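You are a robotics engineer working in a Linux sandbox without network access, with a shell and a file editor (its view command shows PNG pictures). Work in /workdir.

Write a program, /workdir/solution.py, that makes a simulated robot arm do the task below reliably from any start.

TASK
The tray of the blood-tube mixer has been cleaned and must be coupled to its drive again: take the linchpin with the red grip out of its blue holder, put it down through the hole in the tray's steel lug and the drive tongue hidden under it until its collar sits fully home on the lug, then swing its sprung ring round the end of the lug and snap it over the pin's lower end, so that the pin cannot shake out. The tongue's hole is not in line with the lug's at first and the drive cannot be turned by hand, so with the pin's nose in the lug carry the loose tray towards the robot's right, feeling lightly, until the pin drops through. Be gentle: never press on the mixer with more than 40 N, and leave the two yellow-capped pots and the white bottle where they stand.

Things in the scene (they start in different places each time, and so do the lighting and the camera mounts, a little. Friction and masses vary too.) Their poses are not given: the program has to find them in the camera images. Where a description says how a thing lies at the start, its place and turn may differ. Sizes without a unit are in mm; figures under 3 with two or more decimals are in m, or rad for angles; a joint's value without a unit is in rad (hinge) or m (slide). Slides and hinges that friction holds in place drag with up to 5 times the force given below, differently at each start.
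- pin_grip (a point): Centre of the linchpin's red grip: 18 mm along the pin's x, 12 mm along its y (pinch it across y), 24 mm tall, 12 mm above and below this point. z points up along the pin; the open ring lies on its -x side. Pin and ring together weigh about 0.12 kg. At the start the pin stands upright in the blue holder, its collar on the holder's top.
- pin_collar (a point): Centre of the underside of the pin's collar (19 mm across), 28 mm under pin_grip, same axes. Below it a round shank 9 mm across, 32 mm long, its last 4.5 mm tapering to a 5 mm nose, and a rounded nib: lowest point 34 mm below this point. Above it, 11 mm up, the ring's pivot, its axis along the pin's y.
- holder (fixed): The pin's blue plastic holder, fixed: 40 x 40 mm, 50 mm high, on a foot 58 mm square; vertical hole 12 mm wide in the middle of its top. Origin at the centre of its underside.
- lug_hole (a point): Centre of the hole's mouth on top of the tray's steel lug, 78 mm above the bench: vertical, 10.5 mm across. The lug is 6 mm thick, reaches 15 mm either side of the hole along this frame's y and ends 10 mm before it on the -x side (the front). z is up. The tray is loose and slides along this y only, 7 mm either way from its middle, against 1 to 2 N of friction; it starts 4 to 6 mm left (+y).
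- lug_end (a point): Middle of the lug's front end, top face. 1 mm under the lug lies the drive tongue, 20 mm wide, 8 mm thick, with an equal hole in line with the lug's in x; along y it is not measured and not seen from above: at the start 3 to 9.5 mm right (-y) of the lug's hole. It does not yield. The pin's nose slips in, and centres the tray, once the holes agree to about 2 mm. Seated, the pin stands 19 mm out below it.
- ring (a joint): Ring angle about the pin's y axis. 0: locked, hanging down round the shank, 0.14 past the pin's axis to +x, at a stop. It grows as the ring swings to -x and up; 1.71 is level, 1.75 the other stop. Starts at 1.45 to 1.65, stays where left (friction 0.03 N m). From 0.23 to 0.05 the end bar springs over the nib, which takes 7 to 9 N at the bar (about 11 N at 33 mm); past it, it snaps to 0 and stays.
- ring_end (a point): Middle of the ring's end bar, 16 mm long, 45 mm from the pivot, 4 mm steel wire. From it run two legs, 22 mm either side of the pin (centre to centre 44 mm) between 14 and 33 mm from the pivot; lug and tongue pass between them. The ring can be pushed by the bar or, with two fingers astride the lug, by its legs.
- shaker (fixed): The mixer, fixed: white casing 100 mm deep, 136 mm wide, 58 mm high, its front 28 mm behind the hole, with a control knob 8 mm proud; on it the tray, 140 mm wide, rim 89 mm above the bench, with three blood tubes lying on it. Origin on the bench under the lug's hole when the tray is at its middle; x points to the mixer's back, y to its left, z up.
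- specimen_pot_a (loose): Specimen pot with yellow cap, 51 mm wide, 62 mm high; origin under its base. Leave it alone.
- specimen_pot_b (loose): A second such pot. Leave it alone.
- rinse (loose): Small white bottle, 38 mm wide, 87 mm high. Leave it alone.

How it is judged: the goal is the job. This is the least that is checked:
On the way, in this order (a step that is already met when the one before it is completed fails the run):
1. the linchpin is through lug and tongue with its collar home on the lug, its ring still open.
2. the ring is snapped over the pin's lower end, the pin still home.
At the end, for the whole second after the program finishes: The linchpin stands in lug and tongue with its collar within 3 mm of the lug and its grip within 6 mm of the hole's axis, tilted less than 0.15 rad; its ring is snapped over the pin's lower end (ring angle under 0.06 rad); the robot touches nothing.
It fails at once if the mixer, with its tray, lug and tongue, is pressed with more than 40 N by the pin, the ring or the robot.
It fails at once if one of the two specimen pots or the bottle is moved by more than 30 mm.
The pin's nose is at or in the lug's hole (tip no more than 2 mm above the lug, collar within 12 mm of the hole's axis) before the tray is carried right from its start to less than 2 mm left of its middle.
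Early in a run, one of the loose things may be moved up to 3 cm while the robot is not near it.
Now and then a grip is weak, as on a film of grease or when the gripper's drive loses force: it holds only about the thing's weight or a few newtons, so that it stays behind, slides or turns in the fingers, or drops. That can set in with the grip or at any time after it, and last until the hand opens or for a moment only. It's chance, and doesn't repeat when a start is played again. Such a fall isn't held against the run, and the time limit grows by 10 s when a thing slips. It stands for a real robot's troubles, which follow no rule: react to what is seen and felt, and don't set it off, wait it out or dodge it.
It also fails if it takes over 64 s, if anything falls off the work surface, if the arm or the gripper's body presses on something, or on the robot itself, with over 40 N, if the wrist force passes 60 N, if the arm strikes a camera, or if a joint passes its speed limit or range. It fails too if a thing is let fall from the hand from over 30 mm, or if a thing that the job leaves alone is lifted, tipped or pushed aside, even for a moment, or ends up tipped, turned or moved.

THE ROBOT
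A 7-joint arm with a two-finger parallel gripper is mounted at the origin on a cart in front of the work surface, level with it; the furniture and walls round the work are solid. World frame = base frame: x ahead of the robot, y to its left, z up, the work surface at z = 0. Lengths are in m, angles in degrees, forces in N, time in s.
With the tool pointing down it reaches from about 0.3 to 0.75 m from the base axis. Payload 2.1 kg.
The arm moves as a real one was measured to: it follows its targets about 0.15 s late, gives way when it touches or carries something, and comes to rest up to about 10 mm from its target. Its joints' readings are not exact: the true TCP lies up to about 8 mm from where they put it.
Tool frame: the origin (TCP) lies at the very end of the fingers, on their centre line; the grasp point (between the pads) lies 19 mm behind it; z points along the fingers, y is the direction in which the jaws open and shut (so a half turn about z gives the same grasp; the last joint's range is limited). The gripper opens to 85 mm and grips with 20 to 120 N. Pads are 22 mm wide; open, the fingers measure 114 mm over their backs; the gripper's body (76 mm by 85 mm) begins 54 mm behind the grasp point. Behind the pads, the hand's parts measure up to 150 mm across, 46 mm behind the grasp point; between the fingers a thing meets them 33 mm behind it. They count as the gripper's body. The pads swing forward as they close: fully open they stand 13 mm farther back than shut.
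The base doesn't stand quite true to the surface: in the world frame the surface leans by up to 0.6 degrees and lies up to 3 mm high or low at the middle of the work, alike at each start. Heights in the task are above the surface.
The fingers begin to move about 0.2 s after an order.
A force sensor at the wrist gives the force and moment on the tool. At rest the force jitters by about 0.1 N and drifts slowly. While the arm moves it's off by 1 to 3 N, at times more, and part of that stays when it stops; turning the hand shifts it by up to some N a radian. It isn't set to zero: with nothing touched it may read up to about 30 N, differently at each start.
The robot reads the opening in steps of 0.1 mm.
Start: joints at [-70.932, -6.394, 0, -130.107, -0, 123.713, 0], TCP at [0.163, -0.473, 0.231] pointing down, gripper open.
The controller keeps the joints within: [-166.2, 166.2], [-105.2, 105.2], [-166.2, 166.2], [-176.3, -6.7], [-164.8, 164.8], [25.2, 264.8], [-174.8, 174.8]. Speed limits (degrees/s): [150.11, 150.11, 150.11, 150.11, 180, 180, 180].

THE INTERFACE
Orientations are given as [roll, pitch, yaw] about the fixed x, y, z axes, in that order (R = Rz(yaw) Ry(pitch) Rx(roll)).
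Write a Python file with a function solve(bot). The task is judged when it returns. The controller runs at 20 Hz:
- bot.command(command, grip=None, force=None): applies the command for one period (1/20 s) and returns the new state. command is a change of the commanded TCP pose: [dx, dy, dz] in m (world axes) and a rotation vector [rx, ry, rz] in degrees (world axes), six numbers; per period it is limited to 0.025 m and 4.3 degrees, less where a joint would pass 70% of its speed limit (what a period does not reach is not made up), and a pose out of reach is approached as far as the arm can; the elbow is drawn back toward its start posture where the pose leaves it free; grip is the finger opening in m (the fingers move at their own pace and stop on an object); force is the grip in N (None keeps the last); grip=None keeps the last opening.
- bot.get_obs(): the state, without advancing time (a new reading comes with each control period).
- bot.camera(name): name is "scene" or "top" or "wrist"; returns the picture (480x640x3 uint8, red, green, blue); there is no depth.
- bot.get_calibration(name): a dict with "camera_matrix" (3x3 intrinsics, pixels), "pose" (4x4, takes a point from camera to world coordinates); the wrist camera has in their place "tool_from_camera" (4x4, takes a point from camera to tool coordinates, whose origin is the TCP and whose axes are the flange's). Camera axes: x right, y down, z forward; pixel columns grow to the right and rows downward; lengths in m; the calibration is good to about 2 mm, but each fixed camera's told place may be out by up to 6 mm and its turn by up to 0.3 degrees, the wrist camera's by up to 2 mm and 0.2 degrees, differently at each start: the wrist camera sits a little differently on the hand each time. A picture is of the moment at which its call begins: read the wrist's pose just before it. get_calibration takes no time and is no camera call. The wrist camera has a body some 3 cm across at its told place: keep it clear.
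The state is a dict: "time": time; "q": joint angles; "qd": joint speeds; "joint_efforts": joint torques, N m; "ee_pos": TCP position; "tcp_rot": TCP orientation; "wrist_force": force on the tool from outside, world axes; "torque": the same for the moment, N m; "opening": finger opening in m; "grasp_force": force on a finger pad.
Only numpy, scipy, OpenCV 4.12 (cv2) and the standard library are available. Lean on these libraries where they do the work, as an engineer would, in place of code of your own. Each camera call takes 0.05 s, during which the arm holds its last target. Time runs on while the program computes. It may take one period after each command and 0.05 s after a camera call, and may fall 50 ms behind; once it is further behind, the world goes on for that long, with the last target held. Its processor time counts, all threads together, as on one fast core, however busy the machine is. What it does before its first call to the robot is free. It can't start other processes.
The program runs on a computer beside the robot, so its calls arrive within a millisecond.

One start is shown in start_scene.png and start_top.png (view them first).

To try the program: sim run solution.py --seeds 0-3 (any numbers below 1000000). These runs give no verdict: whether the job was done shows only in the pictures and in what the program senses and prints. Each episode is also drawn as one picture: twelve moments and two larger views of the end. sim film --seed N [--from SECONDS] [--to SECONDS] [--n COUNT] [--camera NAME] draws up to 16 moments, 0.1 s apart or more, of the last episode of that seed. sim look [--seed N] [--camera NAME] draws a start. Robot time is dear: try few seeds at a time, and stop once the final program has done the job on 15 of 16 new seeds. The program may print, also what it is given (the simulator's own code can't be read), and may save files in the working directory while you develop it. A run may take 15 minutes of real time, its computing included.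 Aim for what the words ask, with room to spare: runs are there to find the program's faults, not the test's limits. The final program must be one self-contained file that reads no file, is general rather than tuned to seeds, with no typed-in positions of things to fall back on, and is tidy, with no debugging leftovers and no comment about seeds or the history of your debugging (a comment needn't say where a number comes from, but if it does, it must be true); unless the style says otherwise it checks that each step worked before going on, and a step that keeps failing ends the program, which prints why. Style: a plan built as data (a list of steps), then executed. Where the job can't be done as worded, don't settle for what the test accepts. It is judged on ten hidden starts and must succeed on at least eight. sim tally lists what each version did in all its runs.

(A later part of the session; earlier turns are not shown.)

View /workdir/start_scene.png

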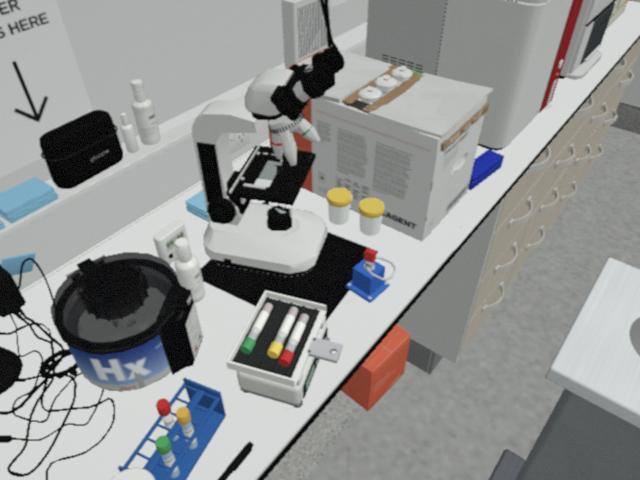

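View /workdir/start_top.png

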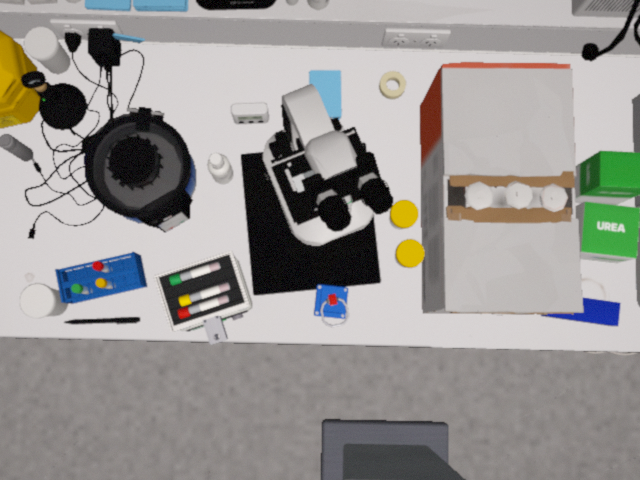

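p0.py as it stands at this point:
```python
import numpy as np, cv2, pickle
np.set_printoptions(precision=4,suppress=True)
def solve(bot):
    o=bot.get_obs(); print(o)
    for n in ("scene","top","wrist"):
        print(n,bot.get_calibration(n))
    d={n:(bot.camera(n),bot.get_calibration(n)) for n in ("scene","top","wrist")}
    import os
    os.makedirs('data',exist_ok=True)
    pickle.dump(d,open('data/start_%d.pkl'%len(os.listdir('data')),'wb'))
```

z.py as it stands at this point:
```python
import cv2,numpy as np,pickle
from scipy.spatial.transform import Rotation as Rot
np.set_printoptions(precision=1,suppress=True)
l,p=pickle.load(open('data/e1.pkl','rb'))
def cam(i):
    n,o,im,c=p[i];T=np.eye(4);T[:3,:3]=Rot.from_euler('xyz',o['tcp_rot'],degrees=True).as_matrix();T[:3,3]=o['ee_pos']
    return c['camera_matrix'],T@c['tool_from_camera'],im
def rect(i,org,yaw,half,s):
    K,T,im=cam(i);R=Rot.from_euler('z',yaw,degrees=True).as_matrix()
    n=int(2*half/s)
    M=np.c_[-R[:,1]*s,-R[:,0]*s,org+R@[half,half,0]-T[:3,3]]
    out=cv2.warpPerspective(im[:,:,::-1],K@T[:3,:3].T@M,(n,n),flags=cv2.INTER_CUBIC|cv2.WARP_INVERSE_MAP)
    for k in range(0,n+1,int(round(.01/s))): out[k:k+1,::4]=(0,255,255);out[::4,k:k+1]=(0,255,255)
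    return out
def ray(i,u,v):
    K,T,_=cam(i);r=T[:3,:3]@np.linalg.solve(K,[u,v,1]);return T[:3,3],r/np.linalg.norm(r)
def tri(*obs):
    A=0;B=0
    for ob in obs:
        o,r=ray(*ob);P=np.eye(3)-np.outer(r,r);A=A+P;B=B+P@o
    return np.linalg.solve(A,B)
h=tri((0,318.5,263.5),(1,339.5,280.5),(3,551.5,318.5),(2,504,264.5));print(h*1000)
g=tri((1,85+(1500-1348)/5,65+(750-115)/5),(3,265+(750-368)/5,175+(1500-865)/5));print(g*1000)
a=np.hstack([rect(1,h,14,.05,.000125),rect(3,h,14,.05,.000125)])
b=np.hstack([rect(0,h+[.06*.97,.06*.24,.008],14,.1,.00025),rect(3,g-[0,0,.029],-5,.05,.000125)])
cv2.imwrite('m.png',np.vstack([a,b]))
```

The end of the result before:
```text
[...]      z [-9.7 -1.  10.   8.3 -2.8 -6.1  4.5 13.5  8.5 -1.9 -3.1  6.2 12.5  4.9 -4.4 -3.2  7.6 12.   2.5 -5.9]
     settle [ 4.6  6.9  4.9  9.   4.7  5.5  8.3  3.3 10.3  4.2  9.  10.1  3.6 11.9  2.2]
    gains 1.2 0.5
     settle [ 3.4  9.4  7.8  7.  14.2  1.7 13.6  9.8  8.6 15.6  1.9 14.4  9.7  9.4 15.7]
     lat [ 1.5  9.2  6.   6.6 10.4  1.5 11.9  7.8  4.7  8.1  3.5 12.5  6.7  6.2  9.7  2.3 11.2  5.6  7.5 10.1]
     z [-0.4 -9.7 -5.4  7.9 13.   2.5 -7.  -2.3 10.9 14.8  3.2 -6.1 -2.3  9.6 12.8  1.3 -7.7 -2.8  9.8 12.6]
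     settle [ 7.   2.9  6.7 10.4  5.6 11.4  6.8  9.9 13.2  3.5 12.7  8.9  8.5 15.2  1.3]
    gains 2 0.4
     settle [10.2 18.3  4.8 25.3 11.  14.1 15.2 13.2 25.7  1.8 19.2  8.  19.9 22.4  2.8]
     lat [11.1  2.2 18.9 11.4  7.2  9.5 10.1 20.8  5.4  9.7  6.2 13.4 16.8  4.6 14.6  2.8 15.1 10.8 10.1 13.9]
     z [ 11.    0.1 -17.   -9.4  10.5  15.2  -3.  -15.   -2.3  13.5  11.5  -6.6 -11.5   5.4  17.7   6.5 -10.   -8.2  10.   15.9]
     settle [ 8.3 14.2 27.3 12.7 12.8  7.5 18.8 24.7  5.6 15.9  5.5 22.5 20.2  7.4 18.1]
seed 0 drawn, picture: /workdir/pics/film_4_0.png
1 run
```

```bash
cd /workdir; python3 -c "
import pickle,cv2,numpy as np
l,p=pickle.load(open('data/e2.pkl','rb'))
im=[x[2][:,:,::-1] for x in p]
z=lambda i,x,y:cv2.resize(im[i][y:y+170,x:x+130],None,fx=5,fy=5,interpolation=cv2.INTER_CUBIC)[::-1,::-1]
cv2.imwrite('m.png',np.vstack([np.hstack([z(3,262,185),z(4,262,185),z(7,262,185)]),np.hstack([z(9,262,220),z(10,262,260),z(13,265,230)])]))
"
cat > p0.py <<'E'
import pickle,os
def solve(bot):
    d={n:(bot.camera(n),bot.get_calibration(n)) for n in ("scene","top")}
    pickle.dump(d,open('data/start_%d.pkl'%os.getpid() if 0 else 'data/start_%08x.pkl'%int.from_bytes(os.urandom(4)),'wb'))
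E
sim run p0.py --seeds 1-11 | tail -1; ls data
```

View /workdir/m.png

```text
11 run
e1.pkl
e2.pkl
start_0.pkl
start_198035b3.pkl
start_4dbaa802.pkl
start_72773ce7.pkl
start_93015baa.pkl
start_9af8f0b1.pkl
start_aaaa3670.pkl
start_c311c9ec.pkl
start_c34aea2c.pkl
start_c519b98a.pkl
start_d3f79b78.pkl
start_ee281d95.pkl
```

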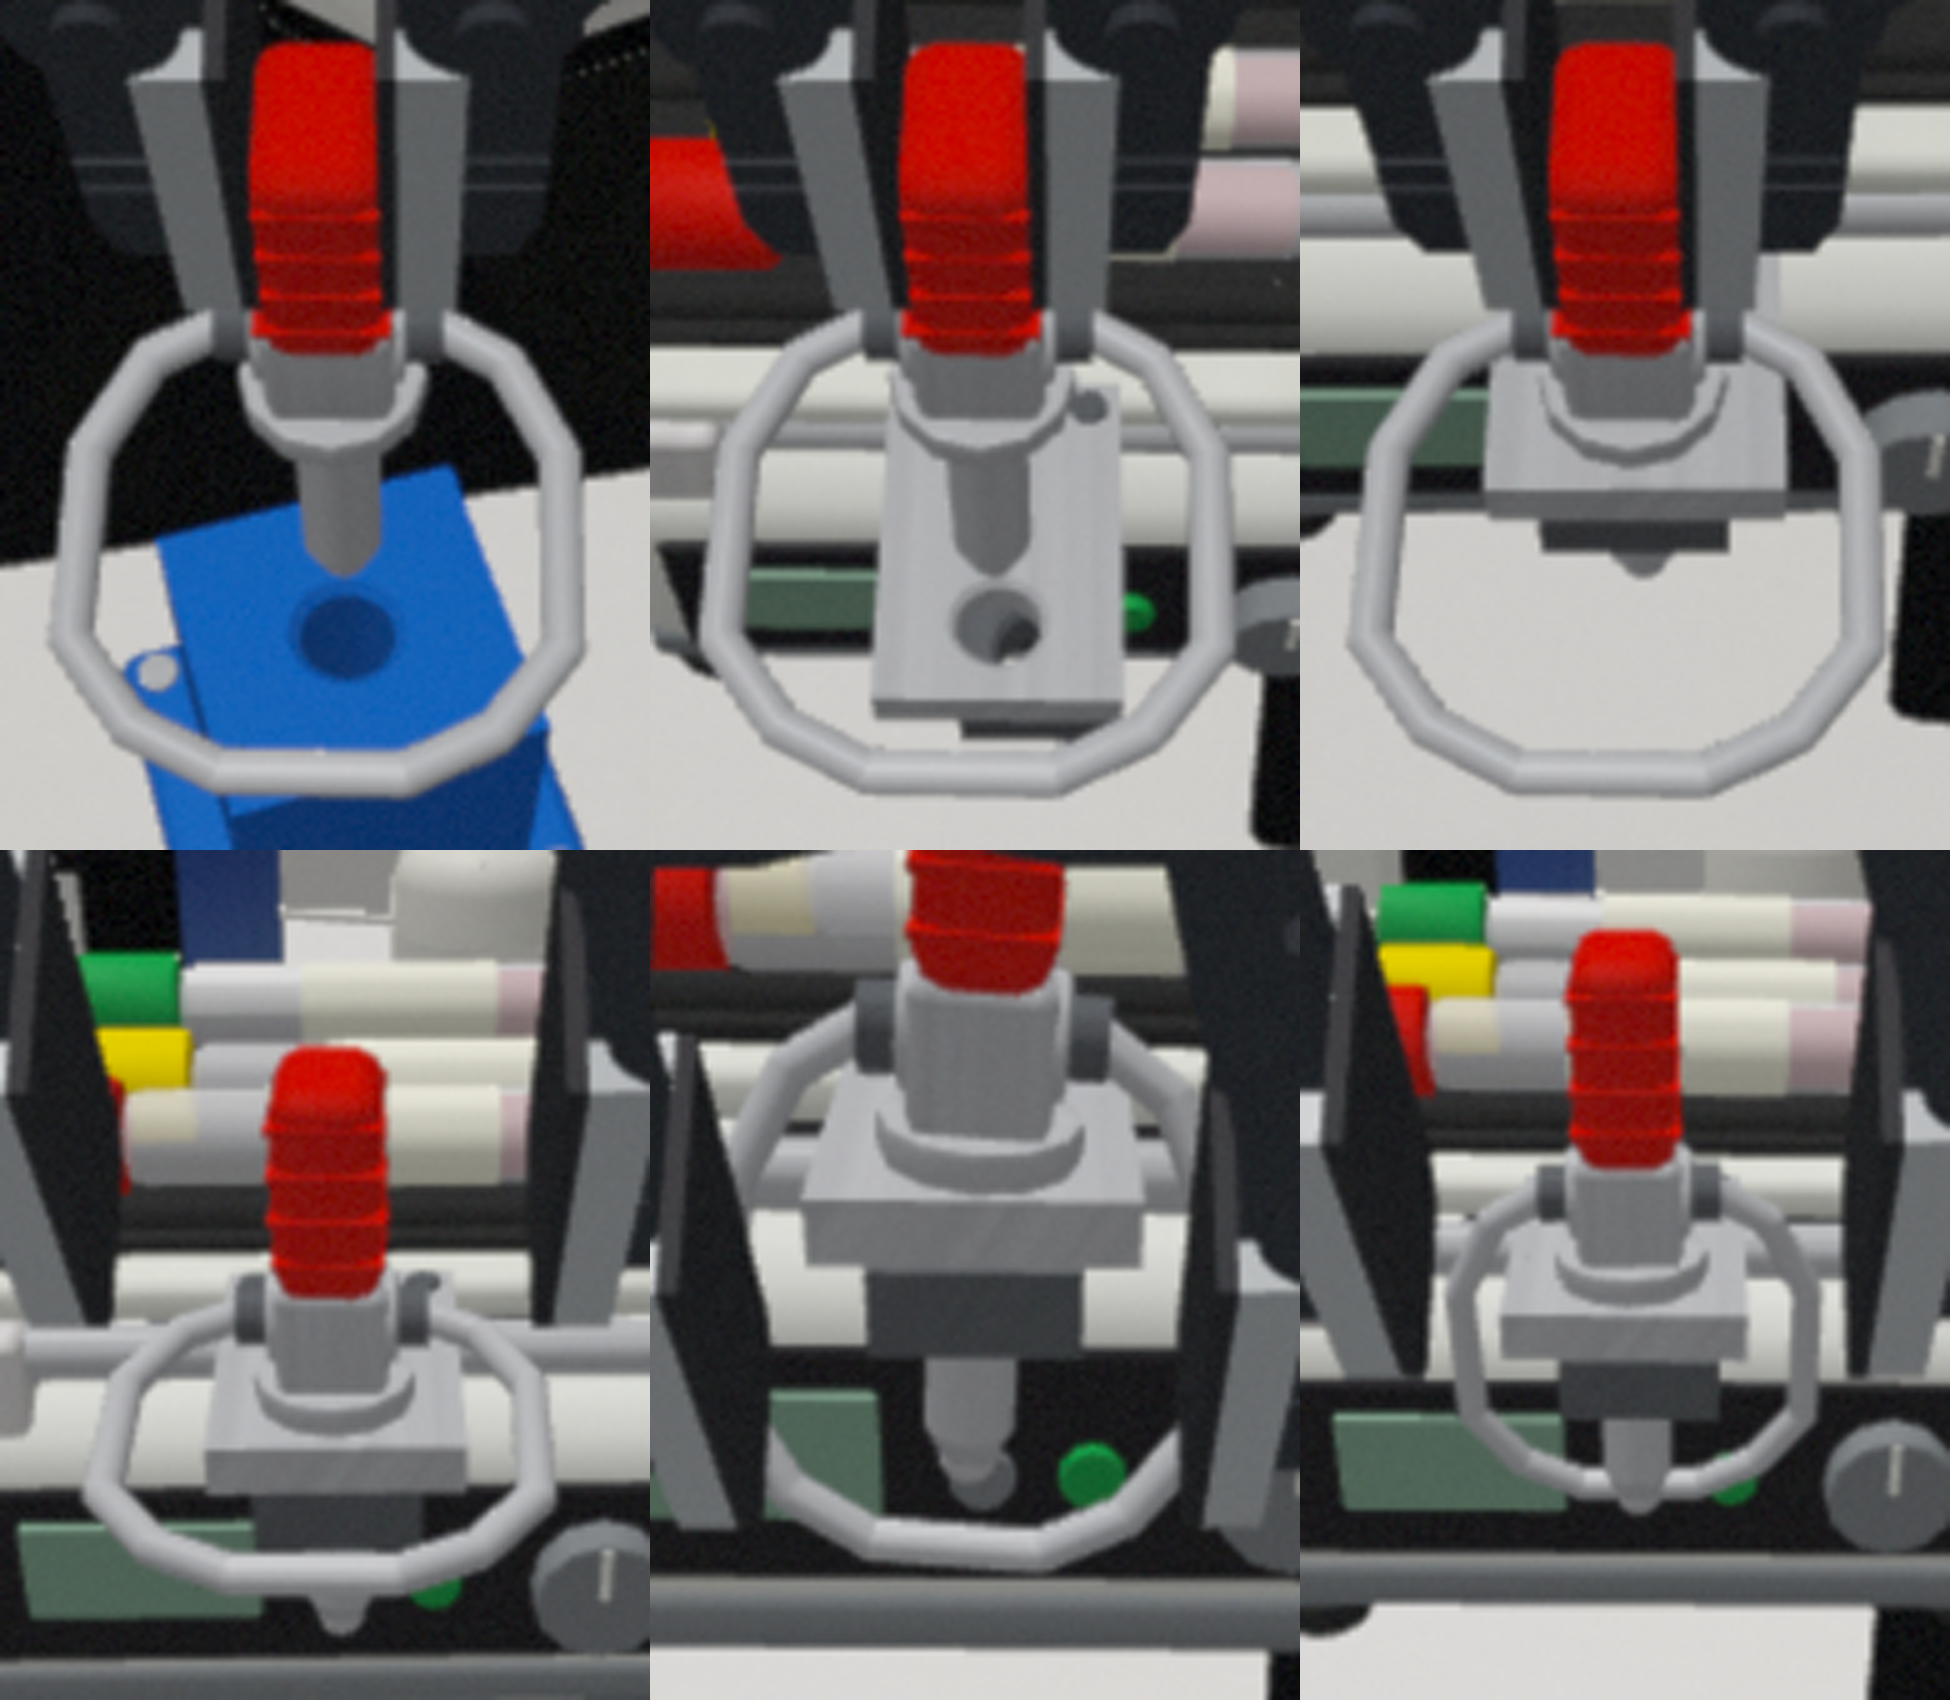

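```bash
cd /workdir; cat > part1.py <<'E'
"""Couple the blood-tube mixer's tray to its drive with the linchpin.

The top camera finds mixer and pin roughly; the wrist camera then fits edge models of lug and
pin to its pictures. Everything in contact is guided by the wrist force. The job itself is the
list PLAN at the end of the file. Units: metres, radians, newtons, seconds.
"""
from collections import Counter, deque, namedtuple
from dataclasses import dataclass, replace
from functools import partial
from itertools import product

import cv2
import numpy as np
from scipy.optimize import least_squares
from scipy.spatial.transform import Rotation

MM = 1e-3
DEG = np.pi / 180
X, Y, Z = np.eye(3)

# ---------------------------------------------------------------- the parts
# Pin frame: origin under the collar. Lug frame: origin in the mouth of the hole.
HOLDER_HEIGHT = 50 * MM
HOLDER_FOOT = 58 * MM
LUG_HEIGHT = 78 * MM
TONGUE_DEPTH = 7 * MM                # lug's top to tongue's top
PIN_LENGTH = 34 * MM                 # collar to nib
GRIP_CENTRE = 28 * MM * Z
PIVOT = 11 * MM * Z
RING_DOWN = 0.14                     # ring angle at which it hangs straight down
RING_START = (1.45, 1.55, 1.65)
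RING_WIRE = 2 * MM                   # radius
RING_SIDE = np.array([(0, 10), (4, 16.5), (14, 22), (33, 22), (41, 16.5), (45, 8)]) * MM
CAP_HEIGHT = 88 * MM                 # the tubes' caps on the tray: red, yellow, green
CAP_PLACES = np.array([(55.3, 40.1), (75.3, 32.4), (114.3, 37.3)]) * MM
HUES = {"red": (0, 10), "yellow": (26, 9), "green": (67, 16), "blue": (108, 12)}


class StepFailed(Exception):
    """A step did not have the effect it is meant to have."""


def require(condition, complaint):
    if not condition:
        raise StepFailed(complaint)


# ---------------------------------------------------------------- geometry
def turn(rotation_vector):
    return cv2.Rodrigues(np.asarray(rotation_vector, float))[0]


def rotation_vector(matrix):
    return Rotation.from_matrix(matrix).as_rotvec()


@dataclass(frozen=True)
class Pose:
    """A frame; for the pin it also carries the ring's angle."""
    p: np.ndarray
    R: np.ndarray
    ring: float = 0.0

    def __call__(self, points):
        return points @ self.R.T + self.p

    def __matmul__(self, other):
        return Pose(self(other.p), self.R @ other.R, other.ring)

    def inverse(self):
        return Pose(-self.R.T @ self.p, self.R.T)

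    def moved(self, shift):
        return replace(self, p=self.p + shift)

    @property
    def yaw(self):
        return np.arctan2(-self.R[0, 1], self.R[1, 1])


def upright(position, yaw, ring=0.0):
    return Pose(np.asarray(position, float), turn(yaw * Z), ring)


def hand_over(frame, offset, lean):
    """Tool pose at offset in frame: fingers down, jaws along its y, wrist leaning to its -x."""
    return frame @ Pose(np.asarray(offset, float), turn(-lean * Y) @ turn(np.pi * X))


# ---------------------------------------------------------------- pictures
class View:
    """A picture, with the place it was taken from."""

    def __init__(self, image, calibration, tool):
        self.image, self.tool = image, tool
        self.K = np.asarray(calibration["camera_matrix"])
        mount = np.asarray(calibration.get("pose", calibration.get("tool_from_camera")))
        self.camera = Pose(mount[:3, 3], mount[:3, :3])
        if "pose" not in calibration:
            self.camera = tool @ self.camera
        self.gradient = [cv2.Sobel(image, cv2.CV_32F, dx, 1 - dx, scale=1 / 8) for dx in (1, 0)]

    def depth(self, points):
        return (points - self.camera.p) @ self.camera.R[:, 2]

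    def project(self, points):
        pixels = (points - self.camera.p) @ self.camera.R @ self.K.T
        return pixels[..., :2] / pixels[..., 2:]

    def onto_plane(self, pixels, point, normal=Z):
        """Where the rays through the pixels meet a plane."""
        rays = np.insert(np.asarray(pixels, float), 2, 1, axis=-1)
        rays = rays @ (self.camera.R @ np.linalg.inv(self.K)).T
        reach = ((point - self.camera.p) @ normal) / (rays @ normal)
        return self.camera.p + rays * reach[..., None]

    def mask(self, colour):
        hue, saturation, value = cv2.split(cv2.cvtColor(self.image, cv2.COLOR_RGB2HSV))
        middle, spread = HUES[colour]
        off_hue = np.abs((hue.astype(np.int16) - middle + 90) % 180 - 90)
        return ((off_hue <= spread) & (saturation > 120) & (value > 45)).astype(np.uint8)

    def blobs(self, colour, height, smallest, largest):
        """Centres, at a height, of the patches of a colour whose size lies between two lengths."""
        _, _, stats, centres = cv2.connectedComponentsWithStats(self.mask(colour))
        places = self.onto_plane(centres[1:], height * Z)
        size = np.sqrt(stats[1:, cv2.CC_STAT_AREA]) * self.depth(places) / self.K[0, 0]
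        return places[(size > smallest) & (size < largest)]


def spot_lug(view):
    """Rough pose of the lug, from the pattern of the three caps on the tray."""
    caps = [view.blobs(c, CAP_HEIGHT, 11 * MM, 26 * MM) for c in ("red", "yellow", "green")]
    pattern = CAP_PLACES @ (1, 1j)
    centred = pattern - pattern.mean()
    matches = []
    for trio in product(*caps):
        seen = np.array(trio) @ (1, 1j, 0)
        yaw = np.angle(np.vdot(centred, seen))
        origins = seen - np.exp(1j * yaw) * pattern
        matches.append((origins.std(), yaw, origins.mean()))
    require(matches, "no tubes in the top picture")
    misfit, yaw, origin = min(matches, key=lambda match: match[0])
    require(misfit < 3 * MM, "the mixer's tray is not in the top picture")
    return upright((origin.real, origin.imag, LUG_HEIGHT), yaw)


def spot_holder(view):
    """Rough place of the holder's hole: the red patch inside a blue square of the foot's size."""
    blue = cv2.morphologyEx(view.mask("blue"), cv2.MORPH_CLOSE, np.ones((5, 5), np.uint8))
    grips = view.blobs("red", HOLDER_HEIGHT + GRIP_CENTRE[2], 9 * MM, 26 * MM)
    for outline in cv2.findContours(blue, cv2.RETR_EXTERNAL, cv2.CHAIN_APPROX_SIMPLE)[0]:
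        foot = view.onto_plane(outline[:, 0], 0 * Z)[:, :2].astype(np.float32)
        centre, sides, _ = cv2.minAreaRect(foot)
        if np.allclose(sides, HOLDER_FOOT, atol=12 * MM):
            for grip in grips:
                if np.linalg.norm(grip[:2] - centre) < HOLDER_FOOT / 2:
                    return grip - GRIP_CENTRE
    raise StepFailed("the pin in its holder is not in the top picture")


# ---------------------------------------------------------------- edge models
# An edge sample lies `radius` to the right of its point, as seen running along its tangent.
# `colour` weighs the channels that fall off towards that side; all zero stands for any edge.
Edges = namedtuple("Edges", "points tangents radius colour on_ring")
ANY, RED, DARK = np.zeros(3), np.array([1, -0.5, -0.5]), np.full(3, -1 / 3)


def join(parts):
    return Edges(*map(np.concatenate, zip(*parts)))


def path(corners, colour=ANY, radius=0.0, on_ring=False, spacing=2 * MM):
    corners = np.asarray(corners, float)
    sides = np.diff(corners, axis=0)
    lengths = np.linalg.norm(sides, axis=1)
    ends = np.cumsum(lengths)
    count = max(2, round(ends[-1] / spacing))
    along = (np.arange(count) + 0.5) * ends[-1] / count
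    side = np.searchsorted(ends, along)
    tangents = sides[side] / lengths[side, None]
    points = corners[side + 1] - tangents * (ends[side] - along)[:, None]
    return Edges(points, tangents, np.full(count, radius), np.tile(colour, (count, 1)),
                 np.full(count, on_ring))


def arc(centre, radius, start=0.0, stop=2 * np.pi):
    angles = np.linspace(start, stop, 25)
    return np.asarray(centre) + radius * np.c_[np.cos(angles), np.sin(angles), 0 * angles]


def silhouette(view, pose, cloud):
    """The points of a convex body that make its outline in a view, in order."""
    pixels = view.project(pose(cloud)).astype(np.float32)
    return cloud[cv2.convexHull(pixels, clockwise=True, returnPoints=False)[:, 0]]


def lug_model(view, pose, back=37.5 * MM):
    """The lug's top face and its bore, which starts below a chamfer, up to x = back."""
    half, front = 15 * MM, -10 * MM
    parts = [path([(back, half, 0), (front, half, 0), (front, -half, 0), (back, -half, 0)]),
             path(arc(-0.7 * MM * Z, 5.25 * MM), DARK, spacing=MM)]
    for screw in np.array([(33.5, 11, 0.3), (33.5, -11, 0.3)]) * MM:
        if screw[0] < back:
            parts.append(path(arc(screw, 2.4 * MM), DARK, spacing=MM))
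    return join(parts)


def pin_model(view, pose, shank_from=None):
    """Grip, collar and ring; with shank_from, also the shank from that far under the collar."""
    rounding = 2 * MM
    box = np.array(list(product((-7, 7), (-4, 4), (-10, 10)))) * MM + GRIP_CENTRE
    grip = silhouette(view, pose, box)
    parts = [path([*grip, grip[0]], RED, rounding, spacing=1.5 * MM)]

    eye = pose.inverse()(view.camera.p)
    near = np.arctan2(eye[1], eye[0])
    for height in (0, 4 * MM):
        parts.append(path(arc(height * Z, 9.5 * MM, near - 1, near + 1), spacing=1.2 * MM))

    left = np.c_[0 * RING_SIDE[:, 0], RING_SIDE[:, 1], -RING_SIDE[:, 0]]
    wire = np.r_[left, left[::-1] * (1, -1, 1)] @ turn((pose.ring - RING_DOWN) * Y).T + PIVOT
    parts += [path(way, ANY, RING_WIRE, True, 3 * MM) for way in (wire, wire[::-1])]

    if shank_from is not None:
        profile = [(shank_from / MM, 4.5), (27.5, 4.5), (32, 2.5), (33.3, 1.7), (34, 0.3)]
        cloud = np.concatenate([arc(-down * MM * Z, r * MM)[1:] for down, r in profile])
        shank = silhouette(view, pose, cloud)
        shank = np.roll(shank, -np.argmax(shank[:, 2]), axis=0)
        lower = np.flatnonzero(shank[:, 2] < -shank_from - 0.1 * MM)
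        parts.append(path(shank.take(np.arange(lower[0] - 1, lower[-1] + 2), 0, mode="wrap"),
                          spacing=MM))
    return join(parts)


def draw(view, edges, pose):
    """Pixels and outward normals of edge samples."""
    points = pose(edges.points)
    pixels = view.project(points)
    along = view.project(pose(edges.points + 0.1 * MM * edges.tangents)) - pixels
    normals = along[:, ::-1] * (-1, 1) / np.linalg.norm(along, axis=1, keepdims=True)
    return pixels + normals * (edges.radius * view.K[0, 0] / view.depth(points))[:, None], normals


def edge_strength(view, edges, normals, probes):
    """How well the picture shows each sample's edge at each of its probe pixels."""
    probes = probes.astype(np.float32)
    gx, gy = (cv2.remap(g, probes, None, cv2.INTER_LINEAR) for g in view.gradient)
    normals = normals.astype(np.float32)
    rise = gx * normals[:, 0, None, None] + gy * normals[:, 1, None, None]
    fall = -np.einsum("npc,nc->np", rise, edges.colour.astype(np.float32))
    either = np.sqrt(np.einsum("npc,npc->np", rise, rise) / 3)
    return np.where(edges.colour.any(axis=1)[:, None], fall, either)


def search(view, model, guesses, reach, normal=Z, stride=1):
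    """The guess that fits best once slid, in a plane, by up to `reach` pixels."""
    steps = np.arange(-reach, reach + 1, stride)
    shifts = np.array(list(product(steps, steps)))
    results = []
    for guess in guesses:
        edges = model(view, guess)
        pixels, normals = draw(view, edges, guess)
        strength = edge_strength(view, edges, normals, pixels[:, None] + shifts)
        scores = np.tanh(strength / 15).mean(axis=0)
        results.append((scores.max(), guess, shifts[scores.argmax()]))
    _, guess, shift = max(results, key=lambda result: result[0])
    return replace(guess, p=view.onto_plane(view.project(guess.p) + shift, guess.p, normal))


def find_edges(view, edges, pose, reach):
    """Normals, pixels and a found-flag for the image edge next to each sample."""
    pixels, normals = draw(view, edges, pose)
    offsets = np.arange(-reach, reach + 0.1, 0.25)
    probes = pixels[:, None] + offsets[:, None] * normals[:, None]
    strength = cv2.GaussianBlur(edge_strength(view, edges, normals, probes), (0, 0), 2, sigmaY=0.01)
    inner = strength[:, 1:-1]
    peaks = inner * ((inner >= strength[:, :-2]) & (inner >= strength[:, 2:]) & (inner > 3))
    best = (peaks * np.exp(-(offsets[1:-1] / reach) ** 2)).argmax(axis=1) + 1
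    return normals, probes[np.arange(len(best)), best], peaks.max(axis=1) > 0


def fit(views, model, prior, spread, reaches=(4, 3, 2, 2)):
    """Refine a pose on the views' edges; also returns the share of the model seen in the last.

    spread: how far the prior may be out along and about its own axes, and in the ring's angle.
    """
    def pose_of(x):
        change = x * spread
        return prior @ Pose(change[:3], turn(change[3:6]), prior.ring + change[6])

    def misses(pose, sighting):
        view, edges, ring, normals, pixels, found = sighting
        swung = (edges.points - PIVOT) @ turn((pose.ring - ring) * Y).T + PIVOT
        points = pose(np.where(edges.on_ring[:, None], swung, edges.points))
        miss = ((view.project(points) - pixels) * normals).sum(axis=1)
        return (miss + edges.radius * view.K[0, 0] / view.depth(points))[found]

    def residuals(x, sightings):
        miss = np.concatenate([misses(pose_of(x), sighting) for sighting in sightings])
        return np.r_[np.arcsinh(2 * miss), x]

    x = np.zeros(7)
    for reach in reaches:
        pose = pose_of(x)
        sightings = []
        for view in views:
            edges = model(view, pose)
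            sightings.append((view, edges, pose.ring, *find_edges(view, edges, pose, reach)))
        x = least_squares(residuals, x, args=(sightings,), method="lm", ftol=1e-2).x
    pose = pose_of(x)
    return pose, np.sum(np.abs(misses(pose, sightings[-1])) < 1) / len(edges.points)


def spread(shift, roll=0.0, pitch=0.0, yaw=0.0, ring=0.0):
    return np.r_[np.broadcast_to(shift, 3), roll, pitch, yaw, ring]
E
cat > t1.py <<'E'
import pickle,glob,time
from part1 import *
np.set_printoptions(precision=2,suppress=True,linewidth=200)
def mk(x):
    n,o,im,c=x; return View(im,c,Pose(o['ee_pos'],Rotation.from_euler('xyz',o['tcp_rot'],degrees=True).as_matrix()))
def show(v,model,pose,S=5,h=75):
    e=model(v,pose);px,n=draw(v,e,pose);c=((px.max(0)+px.min(0))/2).astype(int)-h
    im=cv2.warpAffine(v.image[:,:,::-1].copy(),np.array([[S,0,-c[0]*S],[0,S,-c[1]*S]],float),(2*h*S,2*h*S),flags=cv2.INTER_CUBIC)
    for p,q in zip(px,n):
        a=(p-c)*S; cv2.circle(im,tuple(np.round(a).astype(int)),1,(0,255,0),-1); cv2.line(im,tuple(np.round(a).astype(int)),tuple(np.round(a+q*4).astype(int)),(0,255,255))
    return im[::-1,::-1]
def pr(n,r): print(n,r[0].p*1000,Rotation.from_matrix(r[0].R).as_euler('xyz',degrees=True),'ring %.3f sup %.2f'%(r[0].ring,r[1]))
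if __name__=='__main__':
  for f in sorted(glob.glob('data/start*')):
    d=pickle.load(open(f,'rb'));v=View(*d['top'],None);L=spot_lug(v);H=spot_holder(v);print(L.p*1000,L.yaw/DEG,H*1000,L.inverse()(H)*1000)
  d=pickle.load(open('data/start_0.pkl','rb'));v=View(*d['top'],None);L=spot_lug(v);H=spot_holder(v)
  A=[mk(x) for x in pickle.load(open('data/e1.pkl','rb'))[1]];B=[mk(x) for x in pickle.load(open('data/e2.pkl','rb'))[1]]
  t=time.time();L1=search(A[0],lug_model,[L],30);print(time.time()-t)
  sp=spread(8*MM,.5*DEG,.5*DEG,3*DEG)
  t=time.time();r=fit(A[:1],lug_model,L1,sp);print(time.time()-t);pr('lug0',r)
  L2=search(A[1],lug_model,[r[0]],8);pr('lug1',fit(A[1:2],lug_model,L2,sp))
  r=fit(A[:3],lug_model,L2,sp);pr('lug012',r);lug=r[0]
  ims=[show(A[1],lug_model,lug)]
  v=A[3];g=v.blobs('red',.078,.009,.035);g=g[np.argmin(np.linalg.norm(g-H,axis=1))]
  t=time.time();P=search(v,pin_model,[upright(g-GRIP_CENTRE,y*DEG,a) for y in range(-60,61,5) for a in RING_START],4,stride=2);print(time.time()-t)
  sp=spread(8*MM,.5*DEG,.5*DEG,5*DEG,.1)
  t=time.time();r=fit([v],pin_model,P,sp);print(time.time()-t);pr('pin3',r)
  r=fit(A[:4],pin_model,r[0],sp);pr('pin0-3',r);ims+=[show(A[3],pin_model,r[0]),show(A[1],pin_model,r[0])]
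  pin=r[0]
  for i in (0,1,2): r=fit([B[i]],pin_model,search(B[i],pin_model,[pin],5),sp);pr('B%d'%i,r)
  held=B[2].tool.inverse()@r[0]
  for i,sf in ((2,None),(3,.014),(4,.014),(5,None),(7,None)):
    m=partial(pin_model,shank_from=sf)
    r=fit([B[i]],m,B[i].tool@held,spread(3*MM,.5*DEG,5*DEG,1*DEG,.1));pr('held%d'%i,(B[i].tool.inverse()@r[0],r[1]))
    if i==4: ims.append(show(B[i],m,r[0]))
  m=partial(lug_model,back=.012);r=fit([B[4]],m,search(B[4],m,[lug],5),spread((3*MM,3*MM,MM)));pr('hover',r);ims.append(show(B[4],m,r[0]))
  m=partial(pin_model,shank_from=.024);v=B[13]
  P=search(v,m,[replace(lug.moved(lug.R@[0,-.0042,0]),ring=a) for a in np.arange(0,1.75,.1)],6,stride=2);print(P.ring)
  r=fit([v],m,P,spread(2*MM,2*DEG,3*DEG,5*DEG,.2));pr('end',r);ims.append(show(v,m,r[0]))
  cv2.imwrite('m.png',np.vstack([np.hstack(ims[:3]),np.hstack(ims[3:])]))
E
python3 t1.py
```

View /workdir/m.png

```text
[469.24 369.64  78.  ] 14.177204978544228 [440.74 253.81  50.  ] [ -56.   -105.32  -28.  ]
[465.96 339.46  78.  ] 15.072116805746138 [442.8  155.93  50.  ] [ -70.1 -171.2  -28. ]
[463.78 409.91  78.  ] 18.6212594537036 [450.25 116.39  50.  ] [-106.54 -273.83  -28.  ]
[495.97 309.42  78.  ] 27.459971007613994 [495.46 213.57  50.  ] [-44.66 -84.81 -28.  ]
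[435.31 397.73  78.  ] 30.754516743000245 [477.6  236.93  50.  ] [ -45.88 -159.82  -28.  ]
[456.29 401.54  78.  ] 18.25903594141379 [437.15 197.89  50.  ] [ -81.97 -187.4   -28.  ]
[412.7  396.51  78.  ] 27.829199998056232 [437.37 173.03  50.  ] [ -82.51 -209.15  -28.  ]
[399.73 317.78  78.  ] 24.09887817346221 [446.82 133.35  50.  ] [ -32.32 -187.59  -28.  ]
[426.89 370.02  78.  ] 16.22738471154675 [438.72 162.35  50.  ] [ -46.68 -202.7   -28.  ]
[398.63 354.6   78.  ] 20.821912982258297 [446.01 158.29  50.  ] [ -25.49 -200.33  -28.  ]
[426.65 401.51  78.  ] 16.06930212150501 [445.28 206.33  50.  ] [ -36.13 -192.72  -28.  ]
[404.36 383.66  78.  ] 15.3495728272042 [440.12 137.98  50.  ] [ -30.54 -246.38  -28.  ]
0.0523836612701416
0.018678665161132812
lug0 [470.03 371.49  86.14] [-0.07  0.82 13.91] ring 0.000 sup 0.97
lug1 [468.81 372.33  86.45] [-0.05  1.03 14.2 ] ring 0.000 sup 0.98
lug012 [471.87 372.39  83.31] [ 1.04 -0.43 13.98] ring 0.000 sup 0.62
0.08347702026367188
0.021327972412109375
pin3 [447.07 257.07  50.51] [  0.19   0.33 -14.72] ring 1.327 sup 0.70
pin0-3 [446.3  256.84  51.65] [  0.34  -0.16 -14.58] ring 1.319 sup 0.66
B0 [444.71 256.    53.97] [  0.15  -1.1  -11.78] ring 1.345 sup 0.69
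B1 [446.06 257.    51.71] [  0.21   0.3  -13.65] ring 1.356 sup 0.71
B2 [446.77 257.    50.68] [  1.08   0.7  -10.73] ring 1.325 sup 0.52
held2 [-3.44 -1.55 22.75] [-179.63  -11.01    2.71] ring 1.524 sup 0.71
held3 [-2.88 -1.17 24.7 ] [179.26 -12.53   5.43] ring 1.452 sup 0.63
held4 [-2.14 -1.21 26.36] [178.88 -12.53   7.7 ] ring 1.338 sup 0.65
held5 [-2.37 -1.87 26.83] [179.8  -14.31   6.84] ring 1.287 sup 0.59
held7 [-2.59 -1.72 25.42] [-179.94  -12.92    5.87] ring 1.363 sup 0.56
hover [469.73 372.66  85.77] [ 1.04 -0.43 13.98] ring 0.000 sup 0.97
0.0
end [470.67 369.6   84.73] [-0.11  2.17 13.44] ring -0.032 sup 0.85
```

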